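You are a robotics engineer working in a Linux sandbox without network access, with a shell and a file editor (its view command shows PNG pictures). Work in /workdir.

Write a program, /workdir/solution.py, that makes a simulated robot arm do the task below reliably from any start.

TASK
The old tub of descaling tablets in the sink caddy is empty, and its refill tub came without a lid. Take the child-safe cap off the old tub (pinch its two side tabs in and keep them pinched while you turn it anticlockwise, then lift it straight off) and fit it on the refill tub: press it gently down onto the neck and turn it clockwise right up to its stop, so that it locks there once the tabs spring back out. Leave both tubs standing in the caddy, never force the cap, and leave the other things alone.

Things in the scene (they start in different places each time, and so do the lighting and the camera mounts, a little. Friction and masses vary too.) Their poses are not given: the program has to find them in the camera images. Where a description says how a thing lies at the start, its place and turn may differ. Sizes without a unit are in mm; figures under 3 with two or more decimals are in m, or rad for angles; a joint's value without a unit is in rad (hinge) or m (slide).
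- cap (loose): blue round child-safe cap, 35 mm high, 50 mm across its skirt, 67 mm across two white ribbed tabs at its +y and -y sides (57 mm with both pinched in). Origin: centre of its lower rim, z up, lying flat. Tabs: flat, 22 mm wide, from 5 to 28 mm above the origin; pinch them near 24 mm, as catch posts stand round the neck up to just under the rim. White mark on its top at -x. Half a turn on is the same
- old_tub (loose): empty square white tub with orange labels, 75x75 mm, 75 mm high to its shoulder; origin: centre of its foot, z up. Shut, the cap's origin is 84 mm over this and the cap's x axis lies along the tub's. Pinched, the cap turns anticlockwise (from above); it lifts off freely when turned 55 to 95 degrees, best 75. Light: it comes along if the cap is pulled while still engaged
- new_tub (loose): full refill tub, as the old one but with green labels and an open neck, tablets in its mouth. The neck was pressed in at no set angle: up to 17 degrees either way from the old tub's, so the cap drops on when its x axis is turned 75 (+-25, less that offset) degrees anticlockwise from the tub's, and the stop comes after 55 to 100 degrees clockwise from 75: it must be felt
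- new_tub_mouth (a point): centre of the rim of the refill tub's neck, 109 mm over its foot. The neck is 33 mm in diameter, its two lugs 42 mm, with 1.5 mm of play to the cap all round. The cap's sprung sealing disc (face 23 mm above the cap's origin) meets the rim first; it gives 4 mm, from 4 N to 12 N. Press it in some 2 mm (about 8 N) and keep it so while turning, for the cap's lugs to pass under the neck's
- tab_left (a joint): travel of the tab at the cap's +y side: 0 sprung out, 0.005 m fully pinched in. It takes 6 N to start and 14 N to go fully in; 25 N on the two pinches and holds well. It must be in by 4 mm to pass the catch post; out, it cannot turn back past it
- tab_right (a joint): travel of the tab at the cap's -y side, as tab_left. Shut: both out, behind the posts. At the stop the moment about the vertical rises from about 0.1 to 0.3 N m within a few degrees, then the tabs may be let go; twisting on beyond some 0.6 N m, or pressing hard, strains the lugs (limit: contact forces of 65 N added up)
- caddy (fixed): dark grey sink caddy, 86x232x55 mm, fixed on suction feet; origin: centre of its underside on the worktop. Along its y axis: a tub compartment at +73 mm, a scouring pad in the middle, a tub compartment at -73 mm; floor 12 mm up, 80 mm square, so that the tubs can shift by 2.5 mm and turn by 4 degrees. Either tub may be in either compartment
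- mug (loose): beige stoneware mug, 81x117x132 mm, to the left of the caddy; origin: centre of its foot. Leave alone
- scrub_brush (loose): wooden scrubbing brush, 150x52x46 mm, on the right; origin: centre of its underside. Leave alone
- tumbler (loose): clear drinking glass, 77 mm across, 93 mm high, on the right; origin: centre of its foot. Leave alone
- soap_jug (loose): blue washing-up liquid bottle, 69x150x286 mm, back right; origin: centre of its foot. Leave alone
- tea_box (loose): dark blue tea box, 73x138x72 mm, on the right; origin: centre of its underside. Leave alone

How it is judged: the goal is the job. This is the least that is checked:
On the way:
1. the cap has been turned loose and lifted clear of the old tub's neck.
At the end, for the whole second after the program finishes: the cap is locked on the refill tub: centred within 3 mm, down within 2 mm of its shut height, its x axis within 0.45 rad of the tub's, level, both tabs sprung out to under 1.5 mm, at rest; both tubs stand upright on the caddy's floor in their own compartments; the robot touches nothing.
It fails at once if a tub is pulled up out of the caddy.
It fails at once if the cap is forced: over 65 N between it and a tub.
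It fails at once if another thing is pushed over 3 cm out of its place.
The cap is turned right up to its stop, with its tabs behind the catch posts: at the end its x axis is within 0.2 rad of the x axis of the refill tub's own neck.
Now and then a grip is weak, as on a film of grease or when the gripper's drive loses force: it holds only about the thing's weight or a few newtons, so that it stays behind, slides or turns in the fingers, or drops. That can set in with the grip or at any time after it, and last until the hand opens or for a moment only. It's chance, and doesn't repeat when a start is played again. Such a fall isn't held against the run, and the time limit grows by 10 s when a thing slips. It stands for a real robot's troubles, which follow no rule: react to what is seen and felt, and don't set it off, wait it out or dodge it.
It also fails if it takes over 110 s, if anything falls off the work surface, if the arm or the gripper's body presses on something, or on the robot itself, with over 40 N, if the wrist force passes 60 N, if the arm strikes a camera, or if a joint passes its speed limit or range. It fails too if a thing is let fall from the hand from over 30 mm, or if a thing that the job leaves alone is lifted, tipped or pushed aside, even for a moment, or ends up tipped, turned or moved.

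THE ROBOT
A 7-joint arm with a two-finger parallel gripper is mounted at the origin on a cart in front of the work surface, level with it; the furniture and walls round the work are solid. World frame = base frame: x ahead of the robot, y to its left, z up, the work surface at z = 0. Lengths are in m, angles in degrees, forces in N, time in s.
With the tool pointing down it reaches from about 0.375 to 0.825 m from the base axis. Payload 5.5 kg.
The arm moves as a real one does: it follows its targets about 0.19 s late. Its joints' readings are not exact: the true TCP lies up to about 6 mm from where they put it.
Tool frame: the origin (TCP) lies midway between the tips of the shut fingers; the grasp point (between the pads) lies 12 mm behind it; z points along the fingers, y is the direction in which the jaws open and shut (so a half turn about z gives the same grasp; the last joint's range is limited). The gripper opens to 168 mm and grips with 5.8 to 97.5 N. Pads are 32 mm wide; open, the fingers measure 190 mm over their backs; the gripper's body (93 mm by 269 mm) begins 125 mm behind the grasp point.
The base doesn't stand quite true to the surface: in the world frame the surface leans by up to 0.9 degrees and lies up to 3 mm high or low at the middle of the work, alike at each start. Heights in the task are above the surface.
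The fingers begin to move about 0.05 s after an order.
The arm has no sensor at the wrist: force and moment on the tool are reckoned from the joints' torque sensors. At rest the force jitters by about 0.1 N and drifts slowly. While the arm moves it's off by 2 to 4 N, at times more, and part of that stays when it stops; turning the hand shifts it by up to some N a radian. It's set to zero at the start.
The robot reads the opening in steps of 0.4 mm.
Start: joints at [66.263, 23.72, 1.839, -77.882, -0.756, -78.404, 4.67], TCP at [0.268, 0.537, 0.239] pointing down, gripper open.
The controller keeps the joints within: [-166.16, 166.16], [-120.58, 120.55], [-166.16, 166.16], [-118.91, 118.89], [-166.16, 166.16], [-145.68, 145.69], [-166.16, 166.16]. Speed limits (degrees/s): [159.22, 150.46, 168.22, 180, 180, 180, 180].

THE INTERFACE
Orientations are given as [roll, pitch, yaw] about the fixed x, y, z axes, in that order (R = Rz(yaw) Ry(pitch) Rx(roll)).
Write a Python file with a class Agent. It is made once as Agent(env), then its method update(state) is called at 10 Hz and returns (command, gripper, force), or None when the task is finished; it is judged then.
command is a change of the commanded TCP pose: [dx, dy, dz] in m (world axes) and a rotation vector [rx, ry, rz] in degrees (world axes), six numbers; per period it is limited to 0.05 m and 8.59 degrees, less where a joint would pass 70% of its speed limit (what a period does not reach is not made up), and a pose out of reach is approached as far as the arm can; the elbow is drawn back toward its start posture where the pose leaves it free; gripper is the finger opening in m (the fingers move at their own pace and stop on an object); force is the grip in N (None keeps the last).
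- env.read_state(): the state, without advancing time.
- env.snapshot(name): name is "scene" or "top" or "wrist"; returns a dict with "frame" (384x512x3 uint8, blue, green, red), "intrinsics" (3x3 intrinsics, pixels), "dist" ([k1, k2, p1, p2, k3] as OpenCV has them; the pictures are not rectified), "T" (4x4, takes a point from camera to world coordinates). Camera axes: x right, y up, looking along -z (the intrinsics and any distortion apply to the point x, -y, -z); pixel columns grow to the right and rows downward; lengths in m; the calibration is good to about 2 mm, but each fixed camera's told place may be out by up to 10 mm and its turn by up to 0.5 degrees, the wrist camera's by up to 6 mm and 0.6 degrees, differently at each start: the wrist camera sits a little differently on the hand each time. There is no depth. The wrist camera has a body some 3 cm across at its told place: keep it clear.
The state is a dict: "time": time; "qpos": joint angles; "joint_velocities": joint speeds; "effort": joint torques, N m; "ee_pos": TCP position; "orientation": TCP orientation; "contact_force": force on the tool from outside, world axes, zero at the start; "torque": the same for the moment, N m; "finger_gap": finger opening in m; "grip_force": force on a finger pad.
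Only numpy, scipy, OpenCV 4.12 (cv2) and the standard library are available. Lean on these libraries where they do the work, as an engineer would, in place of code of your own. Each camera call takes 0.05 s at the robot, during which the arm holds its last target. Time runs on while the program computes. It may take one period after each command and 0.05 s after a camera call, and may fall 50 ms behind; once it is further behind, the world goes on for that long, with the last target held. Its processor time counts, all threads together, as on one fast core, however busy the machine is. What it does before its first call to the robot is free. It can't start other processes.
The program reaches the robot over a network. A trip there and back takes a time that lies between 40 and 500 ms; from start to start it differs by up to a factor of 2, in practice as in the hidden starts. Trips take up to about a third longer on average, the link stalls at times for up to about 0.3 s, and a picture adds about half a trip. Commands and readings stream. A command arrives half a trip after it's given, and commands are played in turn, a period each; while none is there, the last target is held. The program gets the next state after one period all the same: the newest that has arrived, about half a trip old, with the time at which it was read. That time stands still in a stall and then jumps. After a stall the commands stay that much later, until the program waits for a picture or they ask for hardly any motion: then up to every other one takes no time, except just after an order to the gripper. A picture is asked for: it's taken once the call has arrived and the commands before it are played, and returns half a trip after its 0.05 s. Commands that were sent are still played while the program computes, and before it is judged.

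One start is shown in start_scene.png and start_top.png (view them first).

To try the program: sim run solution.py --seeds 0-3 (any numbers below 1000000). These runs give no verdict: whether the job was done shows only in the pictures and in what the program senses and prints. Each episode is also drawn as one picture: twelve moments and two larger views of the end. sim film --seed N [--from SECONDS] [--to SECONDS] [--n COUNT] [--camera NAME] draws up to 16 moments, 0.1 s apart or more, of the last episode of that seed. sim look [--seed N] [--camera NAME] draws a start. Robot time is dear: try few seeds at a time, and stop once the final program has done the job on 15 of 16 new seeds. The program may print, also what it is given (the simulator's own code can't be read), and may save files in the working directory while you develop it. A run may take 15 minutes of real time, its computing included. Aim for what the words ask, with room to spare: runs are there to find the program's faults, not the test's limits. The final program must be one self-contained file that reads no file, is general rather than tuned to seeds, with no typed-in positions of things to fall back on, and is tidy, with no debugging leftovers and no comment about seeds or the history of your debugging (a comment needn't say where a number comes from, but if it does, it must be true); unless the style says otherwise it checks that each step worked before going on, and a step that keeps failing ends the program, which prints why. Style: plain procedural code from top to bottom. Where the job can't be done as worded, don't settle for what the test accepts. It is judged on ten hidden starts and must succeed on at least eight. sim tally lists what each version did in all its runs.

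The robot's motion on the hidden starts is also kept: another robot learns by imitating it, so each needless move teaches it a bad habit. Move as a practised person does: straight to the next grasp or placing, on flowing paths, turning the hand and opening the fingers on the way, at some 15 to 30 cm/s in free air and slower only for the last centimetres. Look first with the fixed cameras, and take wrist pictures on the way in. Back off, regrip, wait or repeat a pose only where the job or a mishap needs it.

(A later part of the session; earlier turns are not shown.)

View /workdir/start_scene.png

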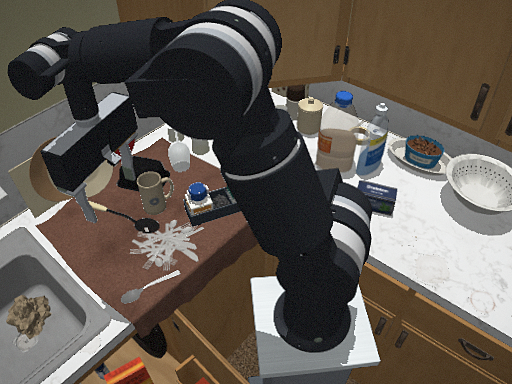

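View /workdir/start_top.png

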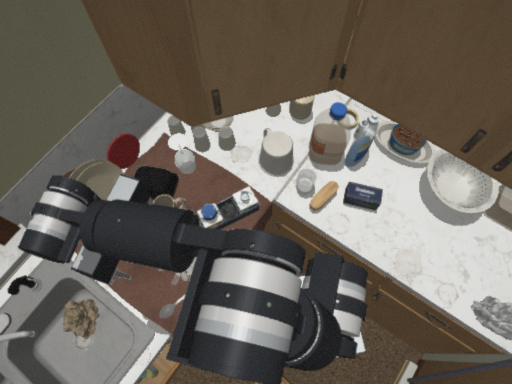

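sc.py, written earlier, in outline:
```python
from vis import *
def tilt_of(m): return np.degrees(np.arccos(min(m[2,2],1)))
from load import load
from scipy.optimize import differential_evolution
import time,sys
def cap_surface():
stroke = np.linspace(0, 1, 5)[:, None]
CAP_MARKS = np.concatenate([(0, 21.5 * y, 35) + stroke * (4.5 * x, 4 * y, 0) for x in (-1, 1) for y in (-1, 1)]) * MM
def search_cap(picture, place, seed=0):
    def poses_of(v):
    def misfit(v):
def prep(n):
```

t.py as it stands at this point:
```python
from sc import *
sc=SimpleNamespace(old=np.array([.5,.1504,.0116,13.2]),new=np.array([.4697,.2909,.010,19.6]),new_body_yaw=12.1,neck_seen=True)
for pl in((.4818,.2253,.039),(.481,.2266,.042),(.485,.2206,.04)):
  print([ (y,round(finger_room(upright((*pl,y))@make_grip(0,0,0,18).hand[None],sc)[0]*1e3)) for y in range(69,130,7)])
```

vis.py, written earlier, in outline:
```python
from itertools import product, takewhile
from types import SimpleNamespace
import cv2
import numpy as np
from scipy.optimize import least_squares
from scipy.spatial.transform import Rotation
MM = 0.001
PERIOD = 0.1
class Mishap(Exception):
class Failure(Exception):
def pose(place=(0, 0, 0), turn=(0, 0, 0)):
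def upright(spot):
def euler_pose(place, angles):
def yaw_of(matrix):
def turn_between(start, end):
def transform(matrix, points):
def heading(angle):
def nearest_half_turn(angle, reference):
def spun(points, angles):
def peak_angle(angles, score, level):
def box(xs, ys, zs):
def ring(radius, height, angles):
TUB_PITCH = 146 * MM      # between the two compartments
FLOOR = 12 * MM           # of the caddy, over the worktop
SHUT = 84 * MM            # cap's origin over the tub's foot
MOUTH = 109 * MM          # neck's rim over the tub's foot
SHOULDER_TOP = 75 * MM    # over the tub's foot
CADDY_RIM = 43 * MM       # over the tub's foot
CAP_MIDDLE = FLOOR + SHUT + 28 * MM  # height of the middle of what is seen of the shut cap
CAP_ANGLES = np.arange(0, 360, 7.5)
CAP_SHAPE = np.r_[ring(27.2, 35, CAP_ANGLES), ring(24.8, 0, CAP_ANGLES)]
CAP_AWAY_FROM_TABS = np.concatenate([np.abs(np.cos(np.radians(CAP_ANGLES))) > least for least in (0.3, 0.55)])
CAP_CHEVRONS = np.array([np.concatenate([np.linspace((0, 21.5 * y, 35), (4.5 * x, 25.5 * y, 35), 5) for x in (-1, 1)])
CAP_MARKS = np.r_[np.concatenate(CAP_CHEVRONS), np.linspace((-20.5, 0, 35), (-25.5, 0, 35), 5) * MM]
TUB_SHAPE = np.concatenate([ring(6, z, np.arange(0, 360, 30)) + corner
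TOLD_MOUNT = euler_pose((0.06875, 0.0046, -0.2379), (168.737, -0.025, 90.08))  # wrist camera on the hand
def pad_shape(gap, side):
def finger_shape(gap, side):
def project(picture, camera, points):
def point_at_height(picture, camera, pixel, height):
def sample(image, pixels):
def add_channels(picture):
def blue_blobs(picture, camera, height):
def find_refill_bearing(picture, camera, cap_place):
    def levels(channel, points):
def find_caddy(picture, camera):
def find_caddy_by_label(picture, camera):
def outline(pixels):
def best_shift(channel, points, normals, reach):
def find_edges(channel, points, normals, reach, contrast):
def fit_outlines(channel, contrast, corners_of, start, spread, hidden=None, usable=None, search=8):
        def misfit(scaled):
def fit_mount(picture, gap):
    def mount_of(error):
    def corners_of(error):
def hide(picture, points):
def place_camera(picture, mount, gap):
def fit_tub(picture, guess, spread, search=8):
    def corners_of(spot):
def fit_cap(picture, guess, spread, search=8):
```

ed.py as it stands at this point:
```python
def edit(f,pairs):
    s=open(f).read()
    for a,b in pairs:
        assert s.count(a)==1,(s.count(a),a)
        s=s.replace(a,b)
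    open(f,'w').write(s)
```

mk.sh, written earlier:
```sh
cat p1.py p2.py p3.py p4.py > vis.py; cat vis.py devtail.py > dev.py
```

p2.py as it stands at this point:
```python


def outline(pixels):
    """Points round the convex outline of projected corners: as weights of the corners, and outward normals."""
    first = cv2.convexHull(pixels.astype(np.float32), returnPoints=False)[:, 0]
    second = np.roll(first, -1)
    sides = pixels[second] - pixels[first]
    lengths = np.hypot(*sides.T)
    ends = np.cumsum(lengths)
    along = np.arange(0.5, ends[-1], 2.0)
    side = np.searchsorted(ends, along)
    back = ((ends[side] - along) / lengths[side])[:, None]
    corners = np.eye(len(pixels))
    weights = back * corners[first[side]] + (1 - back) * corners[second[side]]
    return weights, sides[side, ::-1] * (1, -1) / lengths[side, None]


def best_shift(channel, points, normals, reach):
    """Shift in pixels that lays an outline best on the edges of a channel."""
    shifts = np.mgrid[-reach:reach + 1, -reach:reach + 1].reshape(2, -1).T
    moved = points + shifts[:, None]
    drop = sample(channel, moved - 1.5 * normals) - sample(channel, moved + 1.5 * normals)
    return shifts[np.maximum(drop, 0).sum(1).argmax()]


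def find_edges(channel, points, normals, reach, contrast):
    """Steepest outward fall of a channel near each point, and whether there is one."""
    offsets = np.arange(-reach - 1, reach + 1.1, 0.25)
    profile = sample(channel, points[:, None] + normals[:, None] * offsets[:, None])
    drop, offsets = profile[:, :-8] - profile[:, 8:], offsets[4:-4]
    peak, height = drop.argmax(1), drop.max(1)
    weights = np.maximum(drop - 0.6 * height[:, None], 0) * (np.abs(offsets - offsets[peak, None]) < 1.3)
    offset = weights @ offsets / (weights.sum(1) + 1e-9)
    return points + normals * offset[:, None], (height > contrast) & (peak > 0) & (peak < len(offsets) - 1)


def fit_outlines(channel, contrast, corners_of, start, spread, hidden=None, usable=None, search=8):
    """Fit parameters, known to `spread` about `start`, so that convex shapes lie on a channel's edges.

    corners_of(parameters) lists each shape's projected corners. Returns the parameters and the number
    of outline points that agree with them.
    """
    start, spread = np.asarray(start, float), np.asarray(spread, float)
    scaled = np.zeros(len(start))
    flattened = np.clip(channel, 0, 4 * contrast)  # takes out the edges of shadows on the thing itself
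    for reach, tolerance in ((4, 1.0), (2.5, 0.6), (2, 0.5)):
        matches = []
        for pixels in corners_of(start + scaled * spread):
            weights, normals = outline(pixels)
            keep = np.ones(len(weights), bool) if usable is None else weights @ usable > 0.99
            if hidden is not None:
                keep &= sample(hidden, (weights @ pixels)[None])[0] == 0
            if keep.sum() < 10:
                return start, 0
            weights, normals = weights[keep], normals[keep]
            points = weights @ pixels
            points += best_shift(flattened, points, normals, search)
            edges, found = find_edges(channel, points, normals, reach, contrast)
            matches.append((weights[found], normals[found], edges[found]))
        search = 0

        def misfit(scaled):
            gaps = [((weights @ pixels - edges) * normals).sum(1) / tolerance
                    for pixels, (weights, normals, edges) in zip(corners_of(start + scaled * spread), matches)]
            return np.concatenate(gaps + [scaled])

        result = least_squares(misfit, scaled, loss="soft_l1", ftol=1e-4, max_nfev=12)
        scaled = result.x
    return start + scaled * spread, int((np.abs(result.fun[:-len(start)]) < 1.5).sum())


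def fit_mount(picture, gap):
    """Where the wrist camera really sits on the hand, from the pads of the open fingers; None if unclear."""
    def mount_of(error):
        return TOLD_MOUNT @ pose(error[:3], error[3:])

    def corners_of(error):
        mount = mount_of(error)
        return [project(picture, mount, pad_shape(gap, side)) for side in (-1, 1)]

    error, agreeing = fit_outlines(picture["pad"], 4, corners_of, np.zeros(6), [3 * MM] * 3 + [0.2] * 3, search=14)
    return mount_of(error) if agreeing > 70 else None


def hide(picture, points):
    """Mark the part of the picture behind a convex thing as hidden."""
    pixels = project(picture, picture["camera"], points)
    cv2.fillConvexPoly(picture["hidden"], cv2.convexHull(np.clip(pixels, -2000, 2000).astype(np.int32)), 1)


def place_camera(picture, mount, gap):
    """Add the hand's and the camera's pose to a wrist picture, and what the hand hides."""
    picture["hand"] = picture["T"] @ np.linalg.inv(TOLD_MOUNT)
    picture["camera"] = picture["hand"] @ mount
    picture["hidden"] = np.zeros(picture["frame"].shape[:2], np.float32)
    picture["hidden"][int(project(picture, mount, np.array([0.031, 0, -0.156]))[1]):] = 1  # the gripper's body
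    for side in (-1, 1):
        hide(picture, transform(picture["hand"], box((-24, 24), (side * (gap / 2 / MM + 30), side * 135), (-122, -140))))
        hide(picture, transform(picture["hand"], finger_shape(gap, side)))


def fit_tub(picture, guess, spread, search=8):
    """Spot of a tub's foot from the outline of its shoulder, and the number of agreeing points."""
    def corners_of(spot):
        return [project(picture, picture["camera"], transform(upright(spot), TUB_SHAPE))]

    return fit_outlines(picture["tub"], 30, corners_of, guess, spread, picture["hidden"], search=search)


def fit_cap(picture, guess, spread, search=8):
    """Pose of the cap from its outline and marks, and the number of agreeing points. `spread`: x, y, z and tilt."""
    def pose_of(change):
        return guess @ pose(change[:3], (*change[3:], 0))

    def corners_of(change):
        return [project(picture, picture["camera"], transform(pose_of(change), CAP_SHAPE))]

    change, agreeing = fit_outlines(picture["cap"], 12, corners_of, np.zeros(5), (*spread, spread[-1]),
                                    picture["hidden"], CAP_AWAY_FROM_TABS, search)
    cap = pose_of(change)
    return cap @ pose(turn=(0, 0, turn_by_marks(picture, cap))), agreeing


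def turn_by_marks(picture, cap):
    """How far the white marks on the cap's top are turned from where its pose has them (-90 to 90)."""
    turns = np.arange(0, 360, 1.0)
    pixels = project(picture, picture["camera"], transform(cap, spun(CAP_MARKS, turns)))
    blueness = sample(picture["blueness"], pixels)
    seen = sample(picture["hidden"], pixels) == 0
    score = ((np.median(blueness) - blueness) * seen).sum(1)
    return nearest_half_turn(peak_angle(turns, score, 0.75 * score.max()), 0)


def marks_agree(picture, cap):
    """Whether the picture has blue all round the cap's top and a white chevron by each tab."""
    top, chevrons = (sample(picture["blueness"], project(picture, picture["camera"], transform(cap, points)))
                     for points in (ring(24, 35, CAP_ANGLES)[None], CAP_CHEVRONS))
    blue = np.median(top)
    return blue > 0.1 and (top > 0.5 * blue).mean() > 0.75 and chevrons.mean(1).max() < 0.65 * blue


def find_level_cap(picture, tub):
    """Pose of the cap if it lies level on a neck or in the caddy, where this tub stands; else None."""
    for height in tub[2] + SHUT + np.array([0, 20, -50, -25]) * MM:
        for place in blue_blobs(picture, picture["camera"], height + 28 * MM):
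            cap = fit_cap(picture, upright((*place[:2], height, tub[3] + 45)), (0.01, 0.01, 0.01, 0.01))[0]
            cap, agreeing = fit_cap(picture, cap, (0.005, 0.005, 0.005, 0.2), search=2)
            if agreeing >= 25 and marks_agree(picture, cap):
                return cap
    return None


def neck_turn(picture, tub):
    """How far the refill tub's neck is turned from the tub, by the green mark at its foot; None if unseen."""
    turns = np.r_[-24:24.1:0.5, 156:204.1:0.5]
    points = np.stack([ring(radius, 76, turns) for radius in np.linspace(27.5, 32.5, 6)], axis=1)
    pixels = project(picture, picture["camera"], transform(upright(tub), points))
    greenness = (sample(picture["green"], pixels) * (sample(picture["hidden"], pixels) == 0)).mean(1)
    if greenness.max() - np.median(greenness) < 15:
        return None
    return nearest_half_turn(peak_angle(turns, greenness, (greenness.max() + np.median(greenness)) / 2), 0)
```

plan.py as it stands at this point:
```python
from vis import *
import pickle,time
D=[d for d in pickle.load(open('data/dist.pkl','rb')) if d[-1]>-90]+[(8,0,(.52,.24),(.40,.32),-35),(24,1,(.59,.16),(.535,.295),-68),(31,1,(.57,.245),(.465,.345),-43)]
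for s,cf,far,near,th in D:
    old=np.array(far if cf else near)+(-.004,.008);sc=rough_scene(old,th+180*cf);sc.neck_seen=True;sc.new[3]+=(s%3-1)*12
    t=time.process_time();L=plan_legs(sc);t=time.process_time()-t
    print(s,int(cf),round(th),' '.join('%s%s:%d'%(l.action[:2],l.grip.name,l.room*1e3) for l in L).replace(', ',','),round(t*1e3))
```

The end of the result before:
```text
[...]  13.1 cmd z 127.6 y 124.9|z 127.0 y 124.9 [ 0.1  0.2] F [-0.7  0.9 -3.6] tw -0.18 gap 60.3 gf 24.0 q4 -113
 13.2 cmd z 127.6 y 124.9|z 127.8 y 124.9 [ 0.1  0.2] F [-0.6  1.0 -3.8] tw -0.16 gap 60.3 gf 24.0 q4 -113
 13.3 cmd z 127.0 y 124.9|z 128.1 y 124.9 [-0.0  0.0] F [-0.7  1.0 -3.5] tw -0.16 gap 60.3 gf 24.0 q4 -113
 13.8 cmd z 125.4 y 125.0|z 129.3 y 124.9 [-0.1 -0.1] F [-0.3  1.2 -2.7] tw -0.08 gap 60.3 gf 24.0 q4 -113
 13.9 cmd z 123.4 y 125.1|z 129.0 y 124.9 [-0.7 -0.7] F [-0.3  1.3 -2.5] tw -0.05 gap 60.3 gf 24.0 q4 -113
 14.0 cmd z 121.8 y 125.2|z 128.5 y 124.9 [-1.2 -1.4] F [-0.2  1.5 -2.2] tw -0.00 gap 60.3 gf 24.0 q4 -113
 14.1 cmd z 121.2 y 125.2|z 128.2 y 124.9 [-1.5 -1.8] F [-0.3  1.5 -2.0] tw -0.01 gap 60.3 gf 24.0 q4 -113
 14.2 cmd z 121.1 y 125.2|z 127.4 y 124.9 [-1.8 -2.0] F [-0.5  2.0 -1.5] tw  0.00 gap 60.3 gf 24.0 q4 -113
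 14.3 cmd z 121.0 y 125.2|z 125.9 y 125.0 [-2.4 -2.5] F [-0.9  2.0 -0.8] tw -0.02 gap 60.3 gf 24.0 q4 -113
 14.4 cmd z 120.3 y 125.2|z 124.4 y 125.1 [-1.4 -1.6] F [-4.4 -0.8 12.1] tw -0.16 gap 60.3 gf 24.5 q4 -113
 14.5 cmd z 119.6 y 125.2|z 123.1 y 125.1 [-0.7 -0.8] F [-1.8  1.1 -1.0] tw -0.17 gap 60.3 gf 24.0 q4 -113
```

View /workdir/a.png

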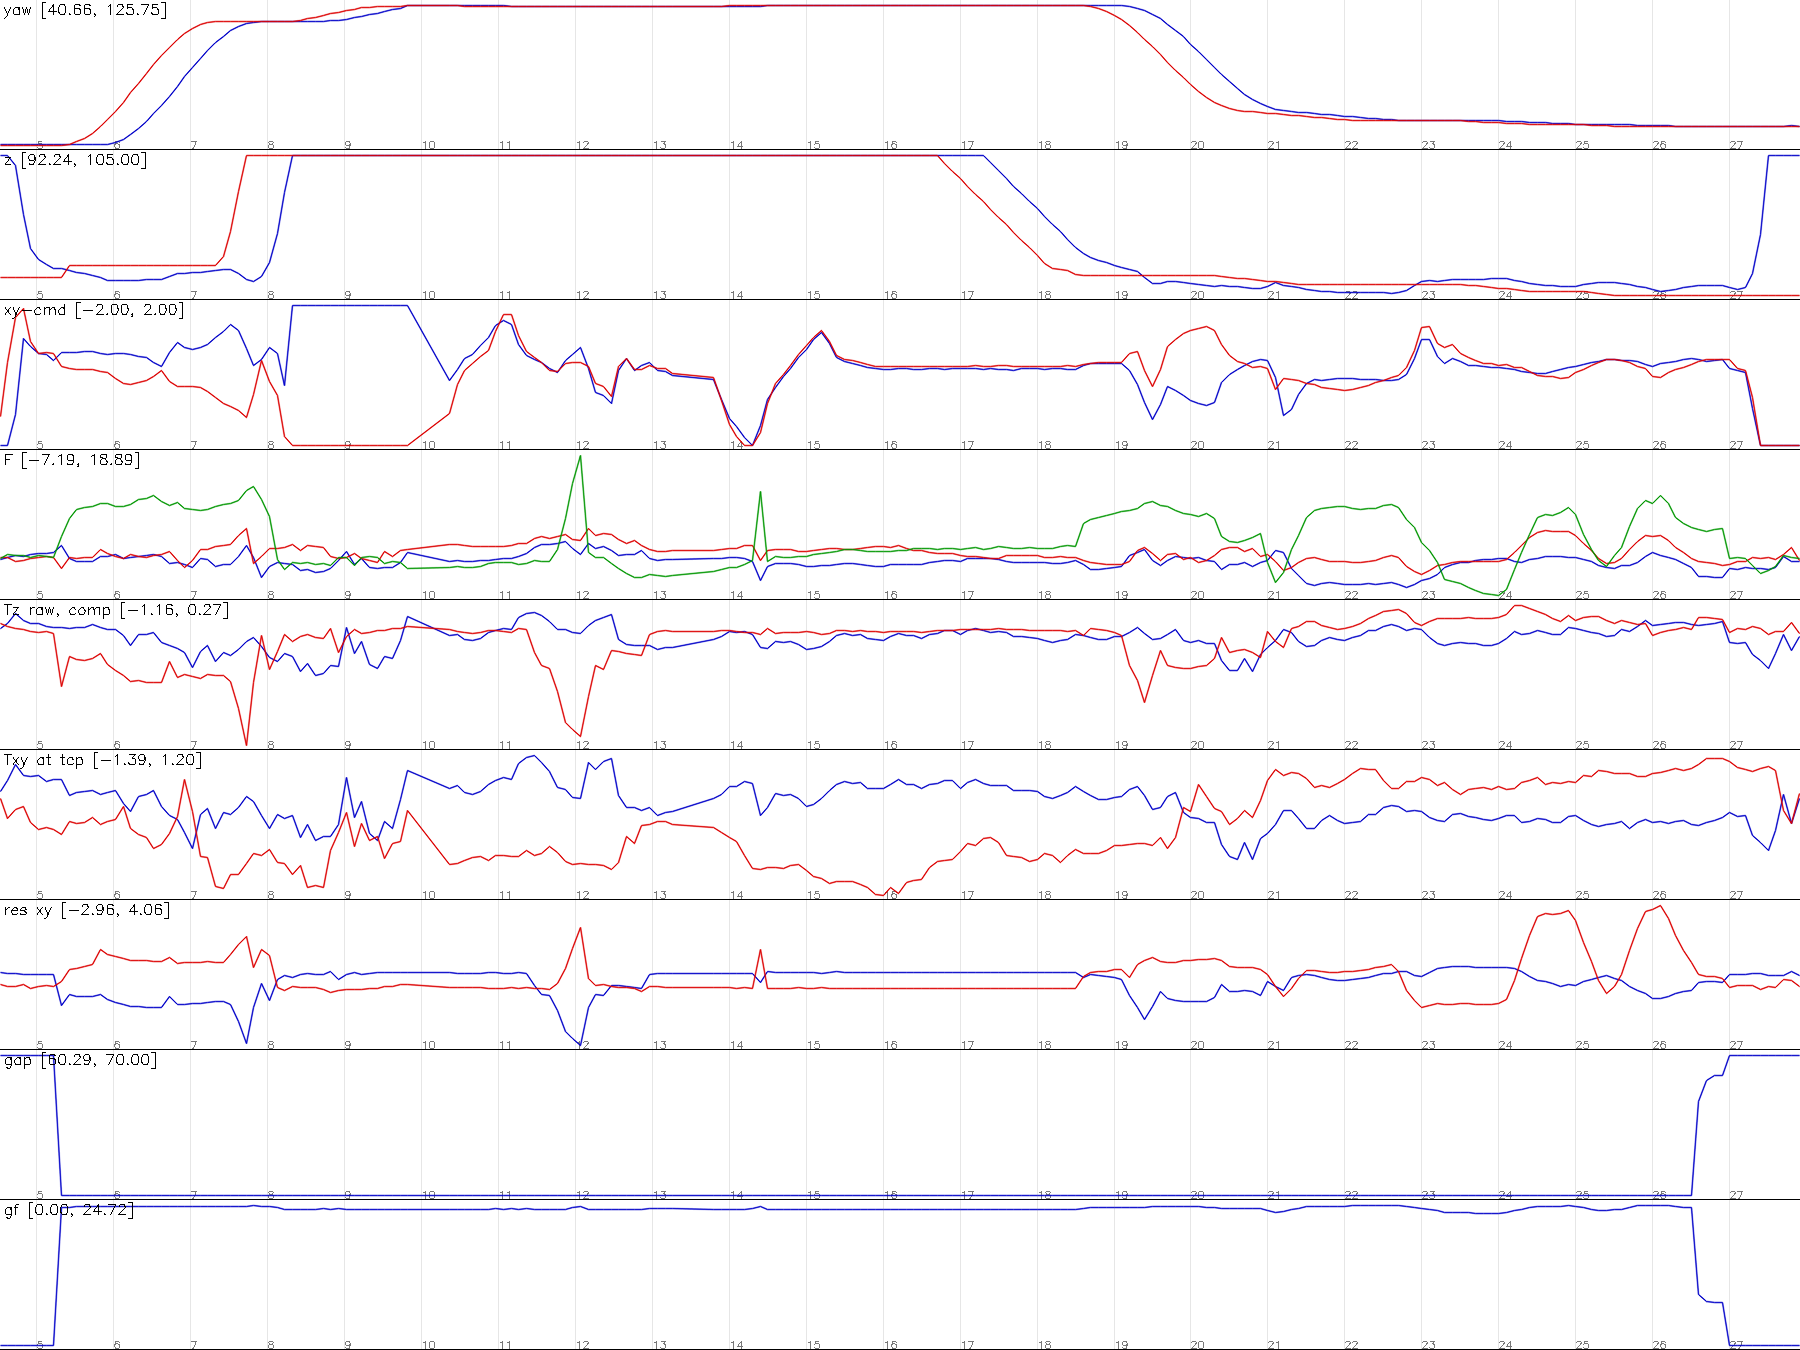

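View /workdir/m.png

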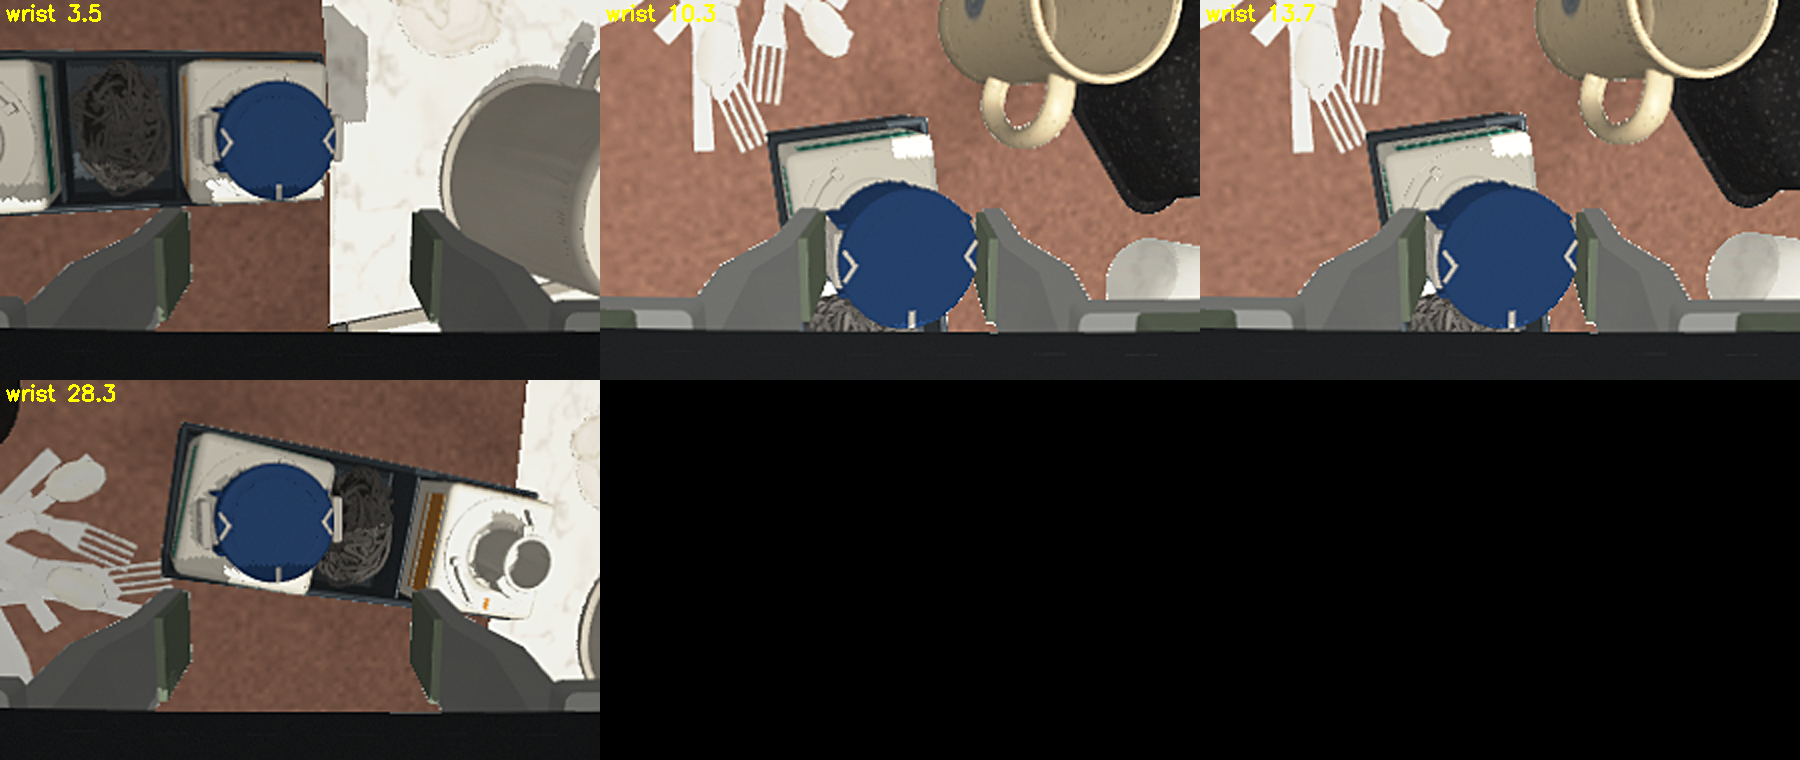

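```bash
cd /workdir && sim film --seed 43 --from 11.0 --to 14.3 --n 12 --camera wrist; cat > t.py <<'E'
from sc import *
P=prep('17');_,L=load('17')
ims=[]
for p in P[:3]:
    if p is P[0]:
        tub,ag=fit_tub(p,np.array([.4365,.3271,.0086,42]),(.01,.01,.003,5));cap=fit_cap(p,upright((.5317,.2173,.094,41)),(.01,.01,.003,.01))[0];t0=tub
    else:
        t=float(p['tag'].split()[1]);G=[l for l in L if l[0]['time']<t-.3][-1][2]
        cap=fit_cap(p,p['hand']@np.linalg.inv(G),(.002,.002,.002,1.5),search=5)[0]
        hide(p, transform(cap, CAP_SHAPE * (1.05, 1.05, 1)));hide(p, transform(cap, box((-12, 12), (-34.5, 34.5), (0, 29))))
        for sz in (.003,.0003):
            tub,ag=fit_tub(p,t0,(.003,.003,sz,2),search=4);print(sz,tub*(1e3,1e3,1e3,1),ag)
    print(p['tag'],tub*(1e3,1e3,1e3,1),ag,cap[:3,3]*1e3)
    o=np.maximum(project(p,p['camera'],tub[:3]+(0,0,.075)).astype(int)-65,0)
    im=cv2.resize(p['frame'][o[1]:o[1]+130,o[0]:o[0]+130],None,fx=4,fy=4,interpolation=cv2.INTER_CUBIC)
    draw(p,cap,im,o,(0,255,255))
    cv2.polylines(im,[cv2.convexHull(((project(p,p['camera'],transform(upright(tub),TUB_SHAPE))-o+.5)*4).astype(np.int32))],True,(0,0,255))
    cv2.polylines(im,[((project(p,p['camera'],transform(upright(tub),ring(16.5,109,CAP_ANGLES)))-o+.5)*4).astype(np.int32)],True,(0,0,255))
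    ims.append(im)
cv2.imwrite('m.png',np.hstack(ims))
E
python3 t.py
```

View /workdir/m.png

```text
picture: /workdir/pics/part_5_43.png
wrist 3.5 [436.5 327.1   8.5  42.1] 141 [531.7 217.3  93.9]
0.003 [434.4 326.6  18.9  42.1] 55
0.0003 [435.6 326.    8.6  42.2] 42
wrist 10.3 [435.6 326.    8.6  42.2] 42 [435.8 326.9 128.4]
0.003 [434.4 327.   18.3  42.3] 56
0.0003 [437.2 327.9   9.1  42.5] 49
wrist 13.7 [437.2 327.9   9.1  42.5] 49 [435.8 326.4 128.9]
```

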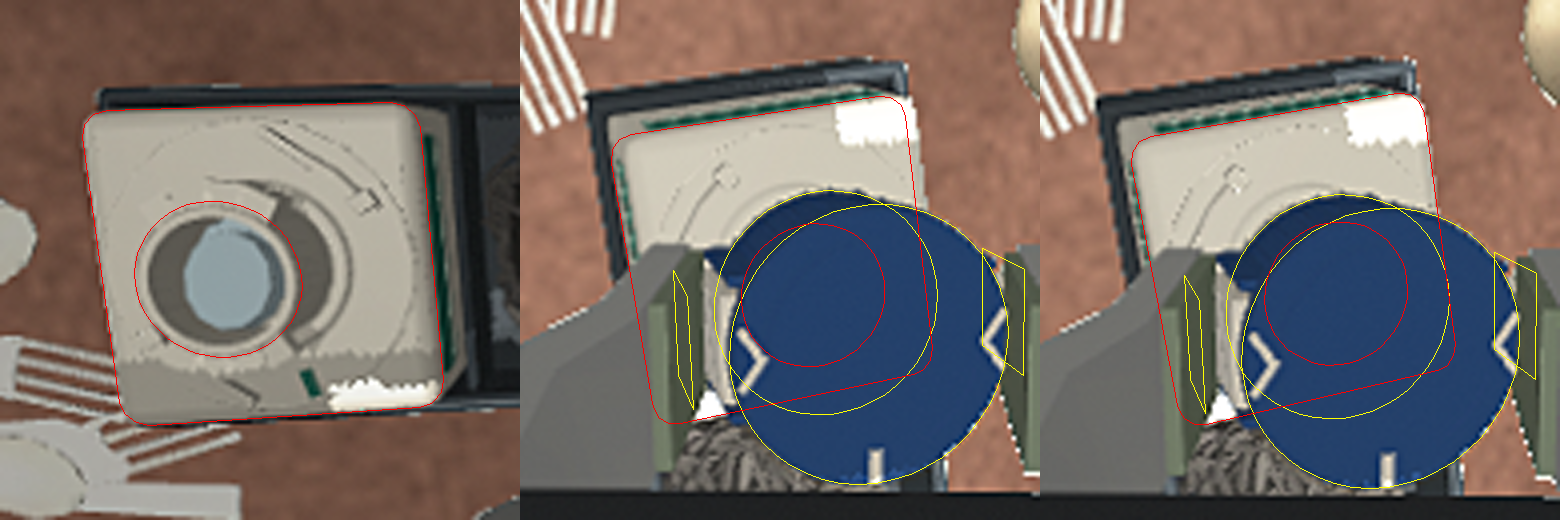

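```bash
cd /workdir && cat > t.py <<'E'
from sc import *
import vis
old_edges=vis.find_edges
def new_edges(channel, points, normals, reach, contrast):
    offsets = np.arange(-reach - 1, reach + 1.1, 0.25)
    profile = sample(channel, points[:, None] + normals[:, None] * offsets[:, None])
    profile = np.minimum.accumulate(profile,axis=1) if MODE==1 else profile
    drop, offsets = profile[:, :-8] - profile[:, 8:], offsets[4:-4]
    peak, height = drop.argmax(1), drop.max(1)
    weights = np.maximum(drop - 0.6 * height[:, None], 0) * (np.abs(offsets - offsets[peak, None]) < 1.3)
    offset = weights @ offsets / (weights.sum(1) + 1e-9)
    return points + normals * offset[:, None], (height > contrast) & (peak > 0) & (peak < len(offsets) - 1)
ims=[]
for n in '1 2 3 4 5 6 7 8 9 13 14 16 17 18 19'.split():
    P=prep(n);_,L=load(n)
    place,b=find_caddy(P[0],P[0]['camera']) or (None,None)
    if place is None: continue
    sc=rough_scene(place,b);t0,_=fit_tub(P[0],sc.new,(.01,.01,.003,5))
    for p in P[1:]:
        if p['gap']>.08: continue
        t=float(p['tag'].split()[1]);G=[l for l in L if l[0]['time']<t-.3][-1][2]
        cap=fit_cap(p,p['hand']@np.linalg.inv(G),(.002,.002,.002,1.5),search=5)[0]
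        if cap[2,3]<.115: continue
        hide(p, transform(cap, CAP_SHAPE * (1.05, 1.05, 1)));hide(p, transform(cap, box((-12, 12), (-34.5, 34.5), (0, 29))))
        out=[]
        for MODE in (0,1):
            vis.find_edges=new_edges
            R=[fit_tub(p,t0+(dx,dy,0,0),(.003,.003,.0003,2),search=4) for dx,dy in((0,0),(.002,0),(-.002,0),(0,.002),(0,-.002))]
            vis.find_edges=old_edges
            r=np.array([x[0]-t0 for x in R])[:,:2]*1e3
            out.append('%s sd %s n %s'%(np.median(r,0),np.ptp(r,axis=0),[x[1] for x in R]))
        print(n,*out,sep=' | ')
        tub=R[0][0]
        o=np.maximum(project(p,p['camera'],tub[:3]+(0,0,.075)).astype(int)-58,0)
        im=cv2.resize(p['frame'][o[1]:o[1]+100,o[0]:o[0]+116],None,fx=4,fy=4,interpolation=cv2.INTER_CUBIC)
        cv2.polylines(im,[cv2.convexHull(((project(p,p['camera'],transform(upright(tub),TUB_SHAPE))-o+.5)*4).astype(np.int32))],True,(0,0,255));cv2.putText(im,n,(5,20),0,.7,(0,255,255),2)
        ims.append(im);break
ims+=[ims[0]*0]*(-len(ims)%4)
cv2.imwrite('m.png',np.vstack([np.hstack(ims[k:k+4]) for k in range(0,len(ims),4)]))
for n in range(1,20):
    _,L=load(str(n));F=np.array([l[0]['contact_force'][2] for l in L]);d=np.minimum(F[1:-1]-F[:-2],F[1:-1]-F[2:])
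    print(n,[(round(L[i+1][0]['time'],1),round(d[i]),round(L[i+1][1][2]*1e3)) for i in np.where(d>5)[0]],end='; ')
E
python3 t.py
```

View /workdir/m.png

```text
1 | [1.  1.1] sd [0. 0.] n [62, 61, 61, 61, 61] | [0.9 1.1] sd [0. 0.] n [61, 61, 61, 60, 61]
2 | [-0.3 -0.9] sd [0. 0.] n [29, 29, 29, 29, 29] | [-0.2 -1. ] sd [0. 0.] n [27, 27, 26, 26, 26]
3 | [ 1.4 -0.1] sd [0. 0.] n [61, 61, 61, 61, 62] | [ 1.5 -0.1] sd [0. 0.] n [62, 62, 62, 62, 62]
4 | [1.2 1.6] sd [0. 0.] n [46, 46, 46, 46, 46] | [1.2 1.7] sd [0. 0.] n [46, 46, 46, 46, 46]
5 | [1.8 0.3] sd [0. 0.] n [46, 44, 44, 46, 46] | [1.9 0.4] sd [0. 0.] n [45, 45, 45, 45, 45]
6 | [0.7 1. ] sd [0. 0.] n [46, 46, 46, 46, 46] | [0.8 1.1] sd [0. 0.] n [48, 48, 48, 48, 48]
7 | [-1.5 -1.4] sd [0. 0.] n [40, 40, 40, 40, 40] | [-1.5 -1.4] sd [0. 0.] n [38, 38, 37, 38, 38]
8 | [2.3 0.3] sd [0. 0.] n [38, 38, 38, 38, 38] | [2.3 0.4] sd [0. 0.] n [37, 37, 37, 37, 37]
9 | [ 0.  -2.8] sd [0. 0.] n [27, 27, 27, 27, 27] | [-0.  -2.8] sd [0. 0.] n [26, 27, 26, 26, 26]
13 | [2.4 0.3] sd [0. 0.] n [38, 38, 38, 38, 38] | [2.4 0.4] sd [0. 0.] n [38, 38, 38, 38, 38]
14 | [0.7 1. ] sd [0. 0.] n [46, 46, 46, 46, 46] | [0.8 1.1] sd [0. 0.] n [46, 46, 46, 46, 46]
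16 | [1.5 0.9] sd [0. 0.] n [34, 34, 34, 34, 35] | [1.5 0.9] sd [0. 0.] n [32, 32, 32, 32, 32]
17 | [-0.9 -0.4] sd [0.9 1.1] n [42, 43, 43, 42, 46] | [1.2 1. ] sd [2.2 1.9] n [53, 39, 54, 55, 53]
18 | [ 0.4 -2.1] sd [0. 0.] n [57, 57, 57, 57, 57] | [ 0.4 -1.9] sd [0. 0.] n [58, 58, 58, 57, 58]
19 | [-0.7 -1.7] sd [0. 0.] n [58, 58, 58, 58, 58] | [-0.6 -1.5] sd [0. 0.] n [59, 59, 59, 59, 59]
1 []; 2 []; 3 []; 4 []; 5 []; 6 [(7.2, 6, 95), (7.4, 9, 95), (8.1, 10, 95), (11.7, 6, 96), (12.5, 9, 96)]; 7 []; 8 []; 9 [(25.8, 7, 95)]; 10 [(9.4, 7, 129)]; 11 []; 12 []; 13 []; 14 []; 15 []; 16 []; 17 [(12.1, 5, 116), (14.4, 13, 120)]; 18 []; 19 [];
```

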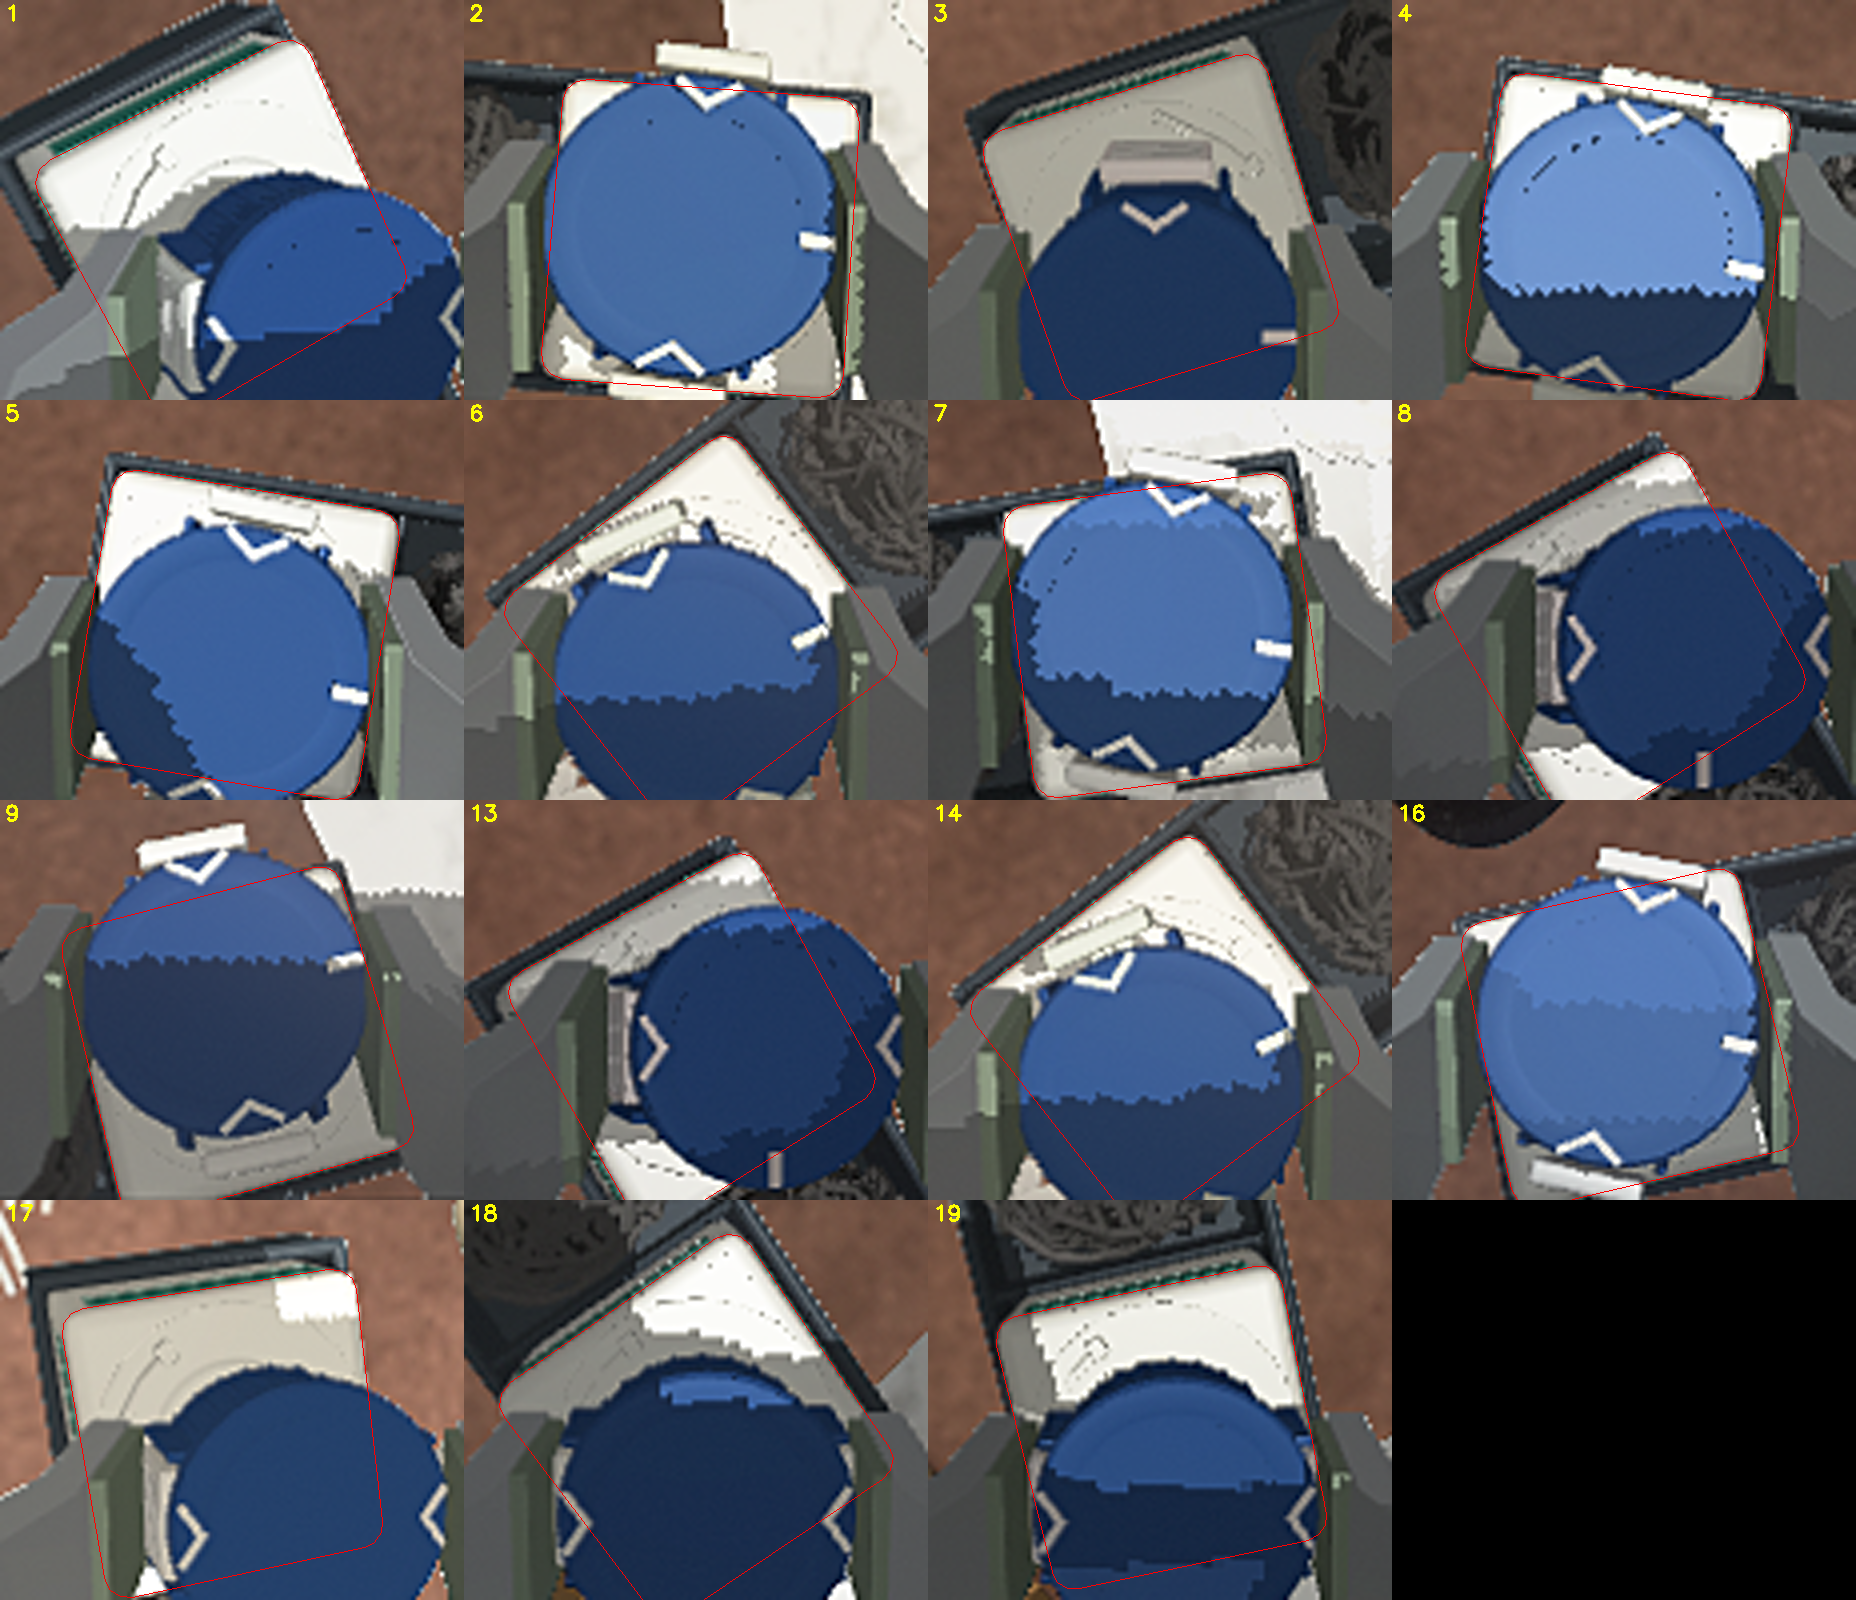

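```bash
cd /workdir && cat > cmp.py <<'E'
from sc import *
for n in '1 2 3 4 5 6 7 8 9 16 17 18 19'.split():
    P=prep(n);f=find_caddy(P[0],P[0]['camera'])
    if f is None: continue
    sc=rough_scene(*f);t,a=fit_tub(P[0],sc.new,(.01,.01,.003,5));c,b=fit_cap(P[0],sc.cap,(.01,.01,.003,.01))
    print(n,t*(1e3,1e3,1e3,1),a,c[:3,3]*1e3,b,P[0]['camera'][:3,3]*1e3)
E
python3 cmp.py > c0.txt; python3 - <<'E'
from ed import edit
edit('p2.py',[('''    """Steepest outward fall of a channel near each point, and whether there is one."""''','''    """Steepest outward fall of a channel near each point, and whether there is one.

    Bright stripes further out, such as a tub's wall below its label, are passed over.
    """'''),
('''    drop, offsets = profile[:, :-8]''','''    profile = np.minimum.accumulate(profile, axis=1)
    drop, offsets = profile[:, :-8]''')])
E
sh mk.sh; python3 cmp.py > c1.txt; paste -d'\n' c0.txt c1.txt
python3 - <<'E'
import pickle,numpy as np
np.set_printoptions(precision=0,suppress=True,linewidth=200)
D=[d for d in pickle.load(open('data/dist.pkl','rb')) if d[-1]>-90]
C=np.array([[*( (np.array(d[2])+d[3])/2*1e3+(-4,8)),d[4]] for d in D]+[[451,232,-71],[448,213,-61],[538,336,-51],[484,272,-49]])
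print(C[np.argsort(C[:,0])].T)
E
```

```text
1 [476.9 306.2   9.9  33.3] 153 [558.7 185.6  93.7] 63 [546.7 260.4 390.4]
1 [477.  305.9  10.2  33.3] 153 [558.6 185.5  93.8] 62 [546.9 260.7 390.1]
2 [566.3 177.9   9.3  35.6] 69 [480.9 297.1  92.2] 61 [455.9 368.4 390.9]
2 [565.5 178.9  11.4  35.6] 66 [480.8 297.1  92.5] 62 [455.9 368.4 390.8]
3 [469.6 290.9  10.   12.1] 133 [499.9 150.3  95.7] 63 [523.3 181.1 405.1]
3 [469.6 290.6  10.3  12.1] 134 [499.9 150.3  95.9] 64 [523.3 181.3 405. ]
4 [499.2 285.   11.8  34.4] 94 [581.8 166.1  93.4] 62 [536.7 121.7 395.7]
4 [499.1 284.7  12.4  34.4] 96 [581.8 165.9  93.7] 64 [536.7 121.8 395.8]
5 [512.2 314.6  10.1  21. ] 94 [564.7 178.9  93.6] 67 [548.3 161.2 404.9]
5 [512.1 314.4  10.3  21.1] 95 [564.6 178.8  93.9] 67 [548.3 161.3 404.9]
6 [408.6 310.6   9.6  57.6] 119 [531.9 232.2  94.3] 61 [505.8 287.1 401.3]
6 [408.6 310.5  10.2  57.6] 120 [531.7 232.2  94.5] 60 [506.  287.  401.1]
7 [582.1 164.4   7.7  41.1] 67 [483.5 274.7  93.7] 63 [493.8 299.9 405.8]
7 [581.3 165.2  10.7  41. ] 66 [483.4 274.7  94.1] 62 [493.9 299.9 405.7]
8 [525.9 309.4   8.2  12.5] 141 [557.4 167.3  93.9] 62 [536.9 217.1 402.5]
8 [526.1 309.1   9.2  12.4] 143 [557.4 167.2  94. ] 62 [537.  217.2 402.4]
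9 [595.2 267.3  13.   41.5] 69 [497.2 374.1  94.8] 61 [495.1 427.3 401.8]
9 [595.  267.5  13.4  41.5] 69 [497.2 374.1  95.1] 61 [495.3 427.4 401.7]
16 [492.1 392.9   9.2  39.9] 142 [584.1 279.1  93.8] 61 [529.  288.7 399.5]
16 [492.  392.7   9.6  39.9] 143 [583.9 279.1  94. ] 61 [529.1 288.7 399.4]
17 [436.5 327.1   8.6  42.1] 141 [531.7 217.3  93.9] 61 [510.6 280.3 396.3]
17 [436.4 326.9   9.2  42.1] 143 [531.7 217.4  94.1] 60 [510.5 280.4 396.2]
18 [483.  149.8  11.3  30. ] 78 [412.7 276.2  91.7] 65 [425.1 294.9 399.3]
18 [482.8 150.1  12.   29.9] 80 [412.7 276.2  92.1] 65 [425.2 295.  399.2]
19 [474.3 163.   11.5  18. ] 97 [427.3 301.   92.2] 65 [442.  287.1 408.1]
19 [474.2 163.2  12.   18. ] 102 [427.2 301.   92.3] 66 [442.1 287.2 408. ]
[[377. 407. 408. 415. 418. 420. 425. 436. 447. 448. 451. 453. 454. 456. 460. 462. 463. 466. 471. 472. 478. 480. 482. 484. 484. 490. 510. 520. 524. 525. 533. 536. 538. 540. 543. 544. 550.]
 [214. 241. 237. 220. 250. 253. 238. 248. 256. 213. 232. 272. 212. 203. 289. 260. 273. 286. 285. 270. 293. 240. 264. 272. 221. 230. 329. 246. 236. 314. 219. 228. 336. 248. 228. 239. 322.]
 [-61. -54. -58. -45. -47. -48. -52. -42. -70. -61. -71. -50. -49. -42. -50. -54. -35. -66. -54. -32. -39. -78. -44. -49. -78. -64. -57. -56. -57. -40. -50. -81. -51. -69. -56. -78. -50.]]
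```

```bash
cd /workdir && cat > mc.py <<'E'
from vis import *
import vis,sys,collections
def run(tag):
    rng=np.random.default_rng(1);R=[];bad=[];N=[];skirt_open=0
    for i in range(300):
        c=np.array([rng.uniform(.40,.56),rng.uniform(.20,.345),0]);th=rng.uniform(-82,-30);cf=i%2
        old=c+heading(th)*.073*(1 if cf else -1)
        sc=rough_scene(old,th+180*cf);sc.neck_seen=True;sc.new[3]+=rng.uniform(-17,17)
        L=plan_legs(sc);r=min(l.room for l in L)*1e3;R.append(r);N.append(1+sum(a.grip is not b.grip for a,b in zip(L,L[1:])))
        skirt_open+=any(l.action=='open' and not l.grip.pinches for l in L)
        if r<4:bad.append('%s %d cf%d '%((c[:2]*1e3).round(),th,cf)+' '.join('%s%s:%d'%(l.action[:2],l.grip.name,l.room*1e3) for l in L).replace(', ',','))
    R=np.array(R);print(tag,'<0',(R<0).mean(),'<4',(R<4).mean(),'<8',(R<8).mean(),collections.Counter(N),skirt_open/300)
    return bad
if __name__=='__main__': print(*run('base'),sep='\n')
E
python3 mc.py
```

```text
base <0 0.043333333333333335 <4 0.07 <8 0.17 Counter({1: 188, 3: 105, 4: 6, 2: 1}) 0.12
[520. 241.] -56 cf1 op(0,16,0):9 op(0,16,0):3 ca(-90,0,13):24 cl(0,6,0):25 cl(0,6,0):23 cl(0,6,0):25
[529. 340.] -74 cf1 op(0,15,16):45 op(0,15,16):3 ca(-66,0,9):22 cl(-66,0,9):42 cl(0,0,8):15 cl(0,0,8):32
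[508. 333.] -39 cf1 op(0,15,16):3 op(-90,0,17):24 ca(-90,0,17):20 cl(0,0,0):34 cl(0,0,0):34 cl(0,0,0):34
[533. 209.] -39 cf1 op(0,15,16):3 op(-90,0,13):11 ca(-90,0,13):9 cl(0,3,0):23 cl(0,3,0):24 cl(0,3,0):25
[555. 312.] -40 cf1 op(0,15,16):-23 op(-90,0,26):8 ca(-90,0,26):12 cl(0,12,0):22 cl(0,12,0):22 cl(0,12,0):22
[536. 288.] -40 cf1 op(0,15,16):-7 op(-90,0,21):17 ca(-90,0,21):14 cl(0,3,0):20 cl(0,3,0):20 cl(0,3,0):21
[507. 323.] -33 cf1 op(0,15,16):-1 op(-102,0,21):19 ca(-102,0,21):17 cl(0,0,0):40 cl(0,0,0):43 cl(0,0,0):44
[534. 208.] -61 cf1 op(0,16,0):10 op(0,16,0):2 ca(-78,0,9):23 cl(0,12,0):22 cl(0,12,0):22 cl(0,12,0):24
[552. 339.] -48 cf0 op(0,14,0):23 op(0,14,0):18 ca(-78,0,26):13 cl(-78,0,26):24 cl(-78,0,26):8 cl(0,0,27):-3
[559. 305.] -36 cf0 op(0,12,0):25 op(0,12,0):23 ca(-114,0,26):16 cl(-90,0,26):15 cl(-66,0,26):22 cl(-66,0,26):-17
[550. 331.] -44 cf1 op(0,15,16):-15 op(-90,0,26):7 ca(-90,0,26):17 cl(0,12,0):20 cl(0,12,0):20 cl(0,12,0):22
[543. 239.] -30 cf1 op(0,15,16):-19 op(-90,0,26):17 ca(-102,0,17):3 cl(0,6,0):19 cl(0,6,0):19 cl(0,6,0):19
[538. 334.] -33 cf1 op(0,15,16):-24 op(-90,0,26):16 ca(-114,0,21):17 cl(0,6,0):26 cl(0,6,0):26 cl(0,6,0):26
[501. 319.] -33 cf1 op(0,15,16):3 op(-102,0,17):16 ca(-102,0,17):35 cl(0,0,0):47 cl(0,0,0):47 cl(0,0,0):45
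[453. 246.] -40 cf1 op(0,9,0):13 op(0,9,0):13 ca(0,9,0):3 cl(0,9,0):26 cl(0,9,0):46 cl(0,9,0):62
[546. 341.] -44 cf1 op(0,15,16):-13 op(-90,0,26):8 ca(-90,0,26):24 cl(0,12,0):22 cl(0,12,0):22 cl(0,12,0):22
[531. 234.] -40 cf1 op(0,15,16):3 op(-90,0,17):19 ca(-90,0,17):19 cl(0,3,0):20 cl(0,3,0):19 cl(0,3,0):21
[560. 338.] -47 cf1 op(0,15,16):-19 op(-78,0,26):13 ca(-114,0,26):29 cl(0,16,0):17 cl(0,16,0):18 cl(0,16,0):24
[550. 203.] -36 cf1 op(0,15,16):-10 op(-90,0,21):20 ca(-90,0,21):10 cl(0,6,0):19 cl(0,6,0):19 cl(0,6,0):19
[542. 295.] -34 cf1 op(0,15,16):-21 op(-90,0,26):21 ca(-114,0,21):9 cl(0,6,0):28 cl(0,6,0):28 cl(0,6,0):26
[532. 265.] -38 cf1 op(0,15,16):-3 op(-90,0,21):23 ca(-90,0,21):8 cl(0,3,0):22 cl(0,3,0):22 cl(0,3,0):21
```

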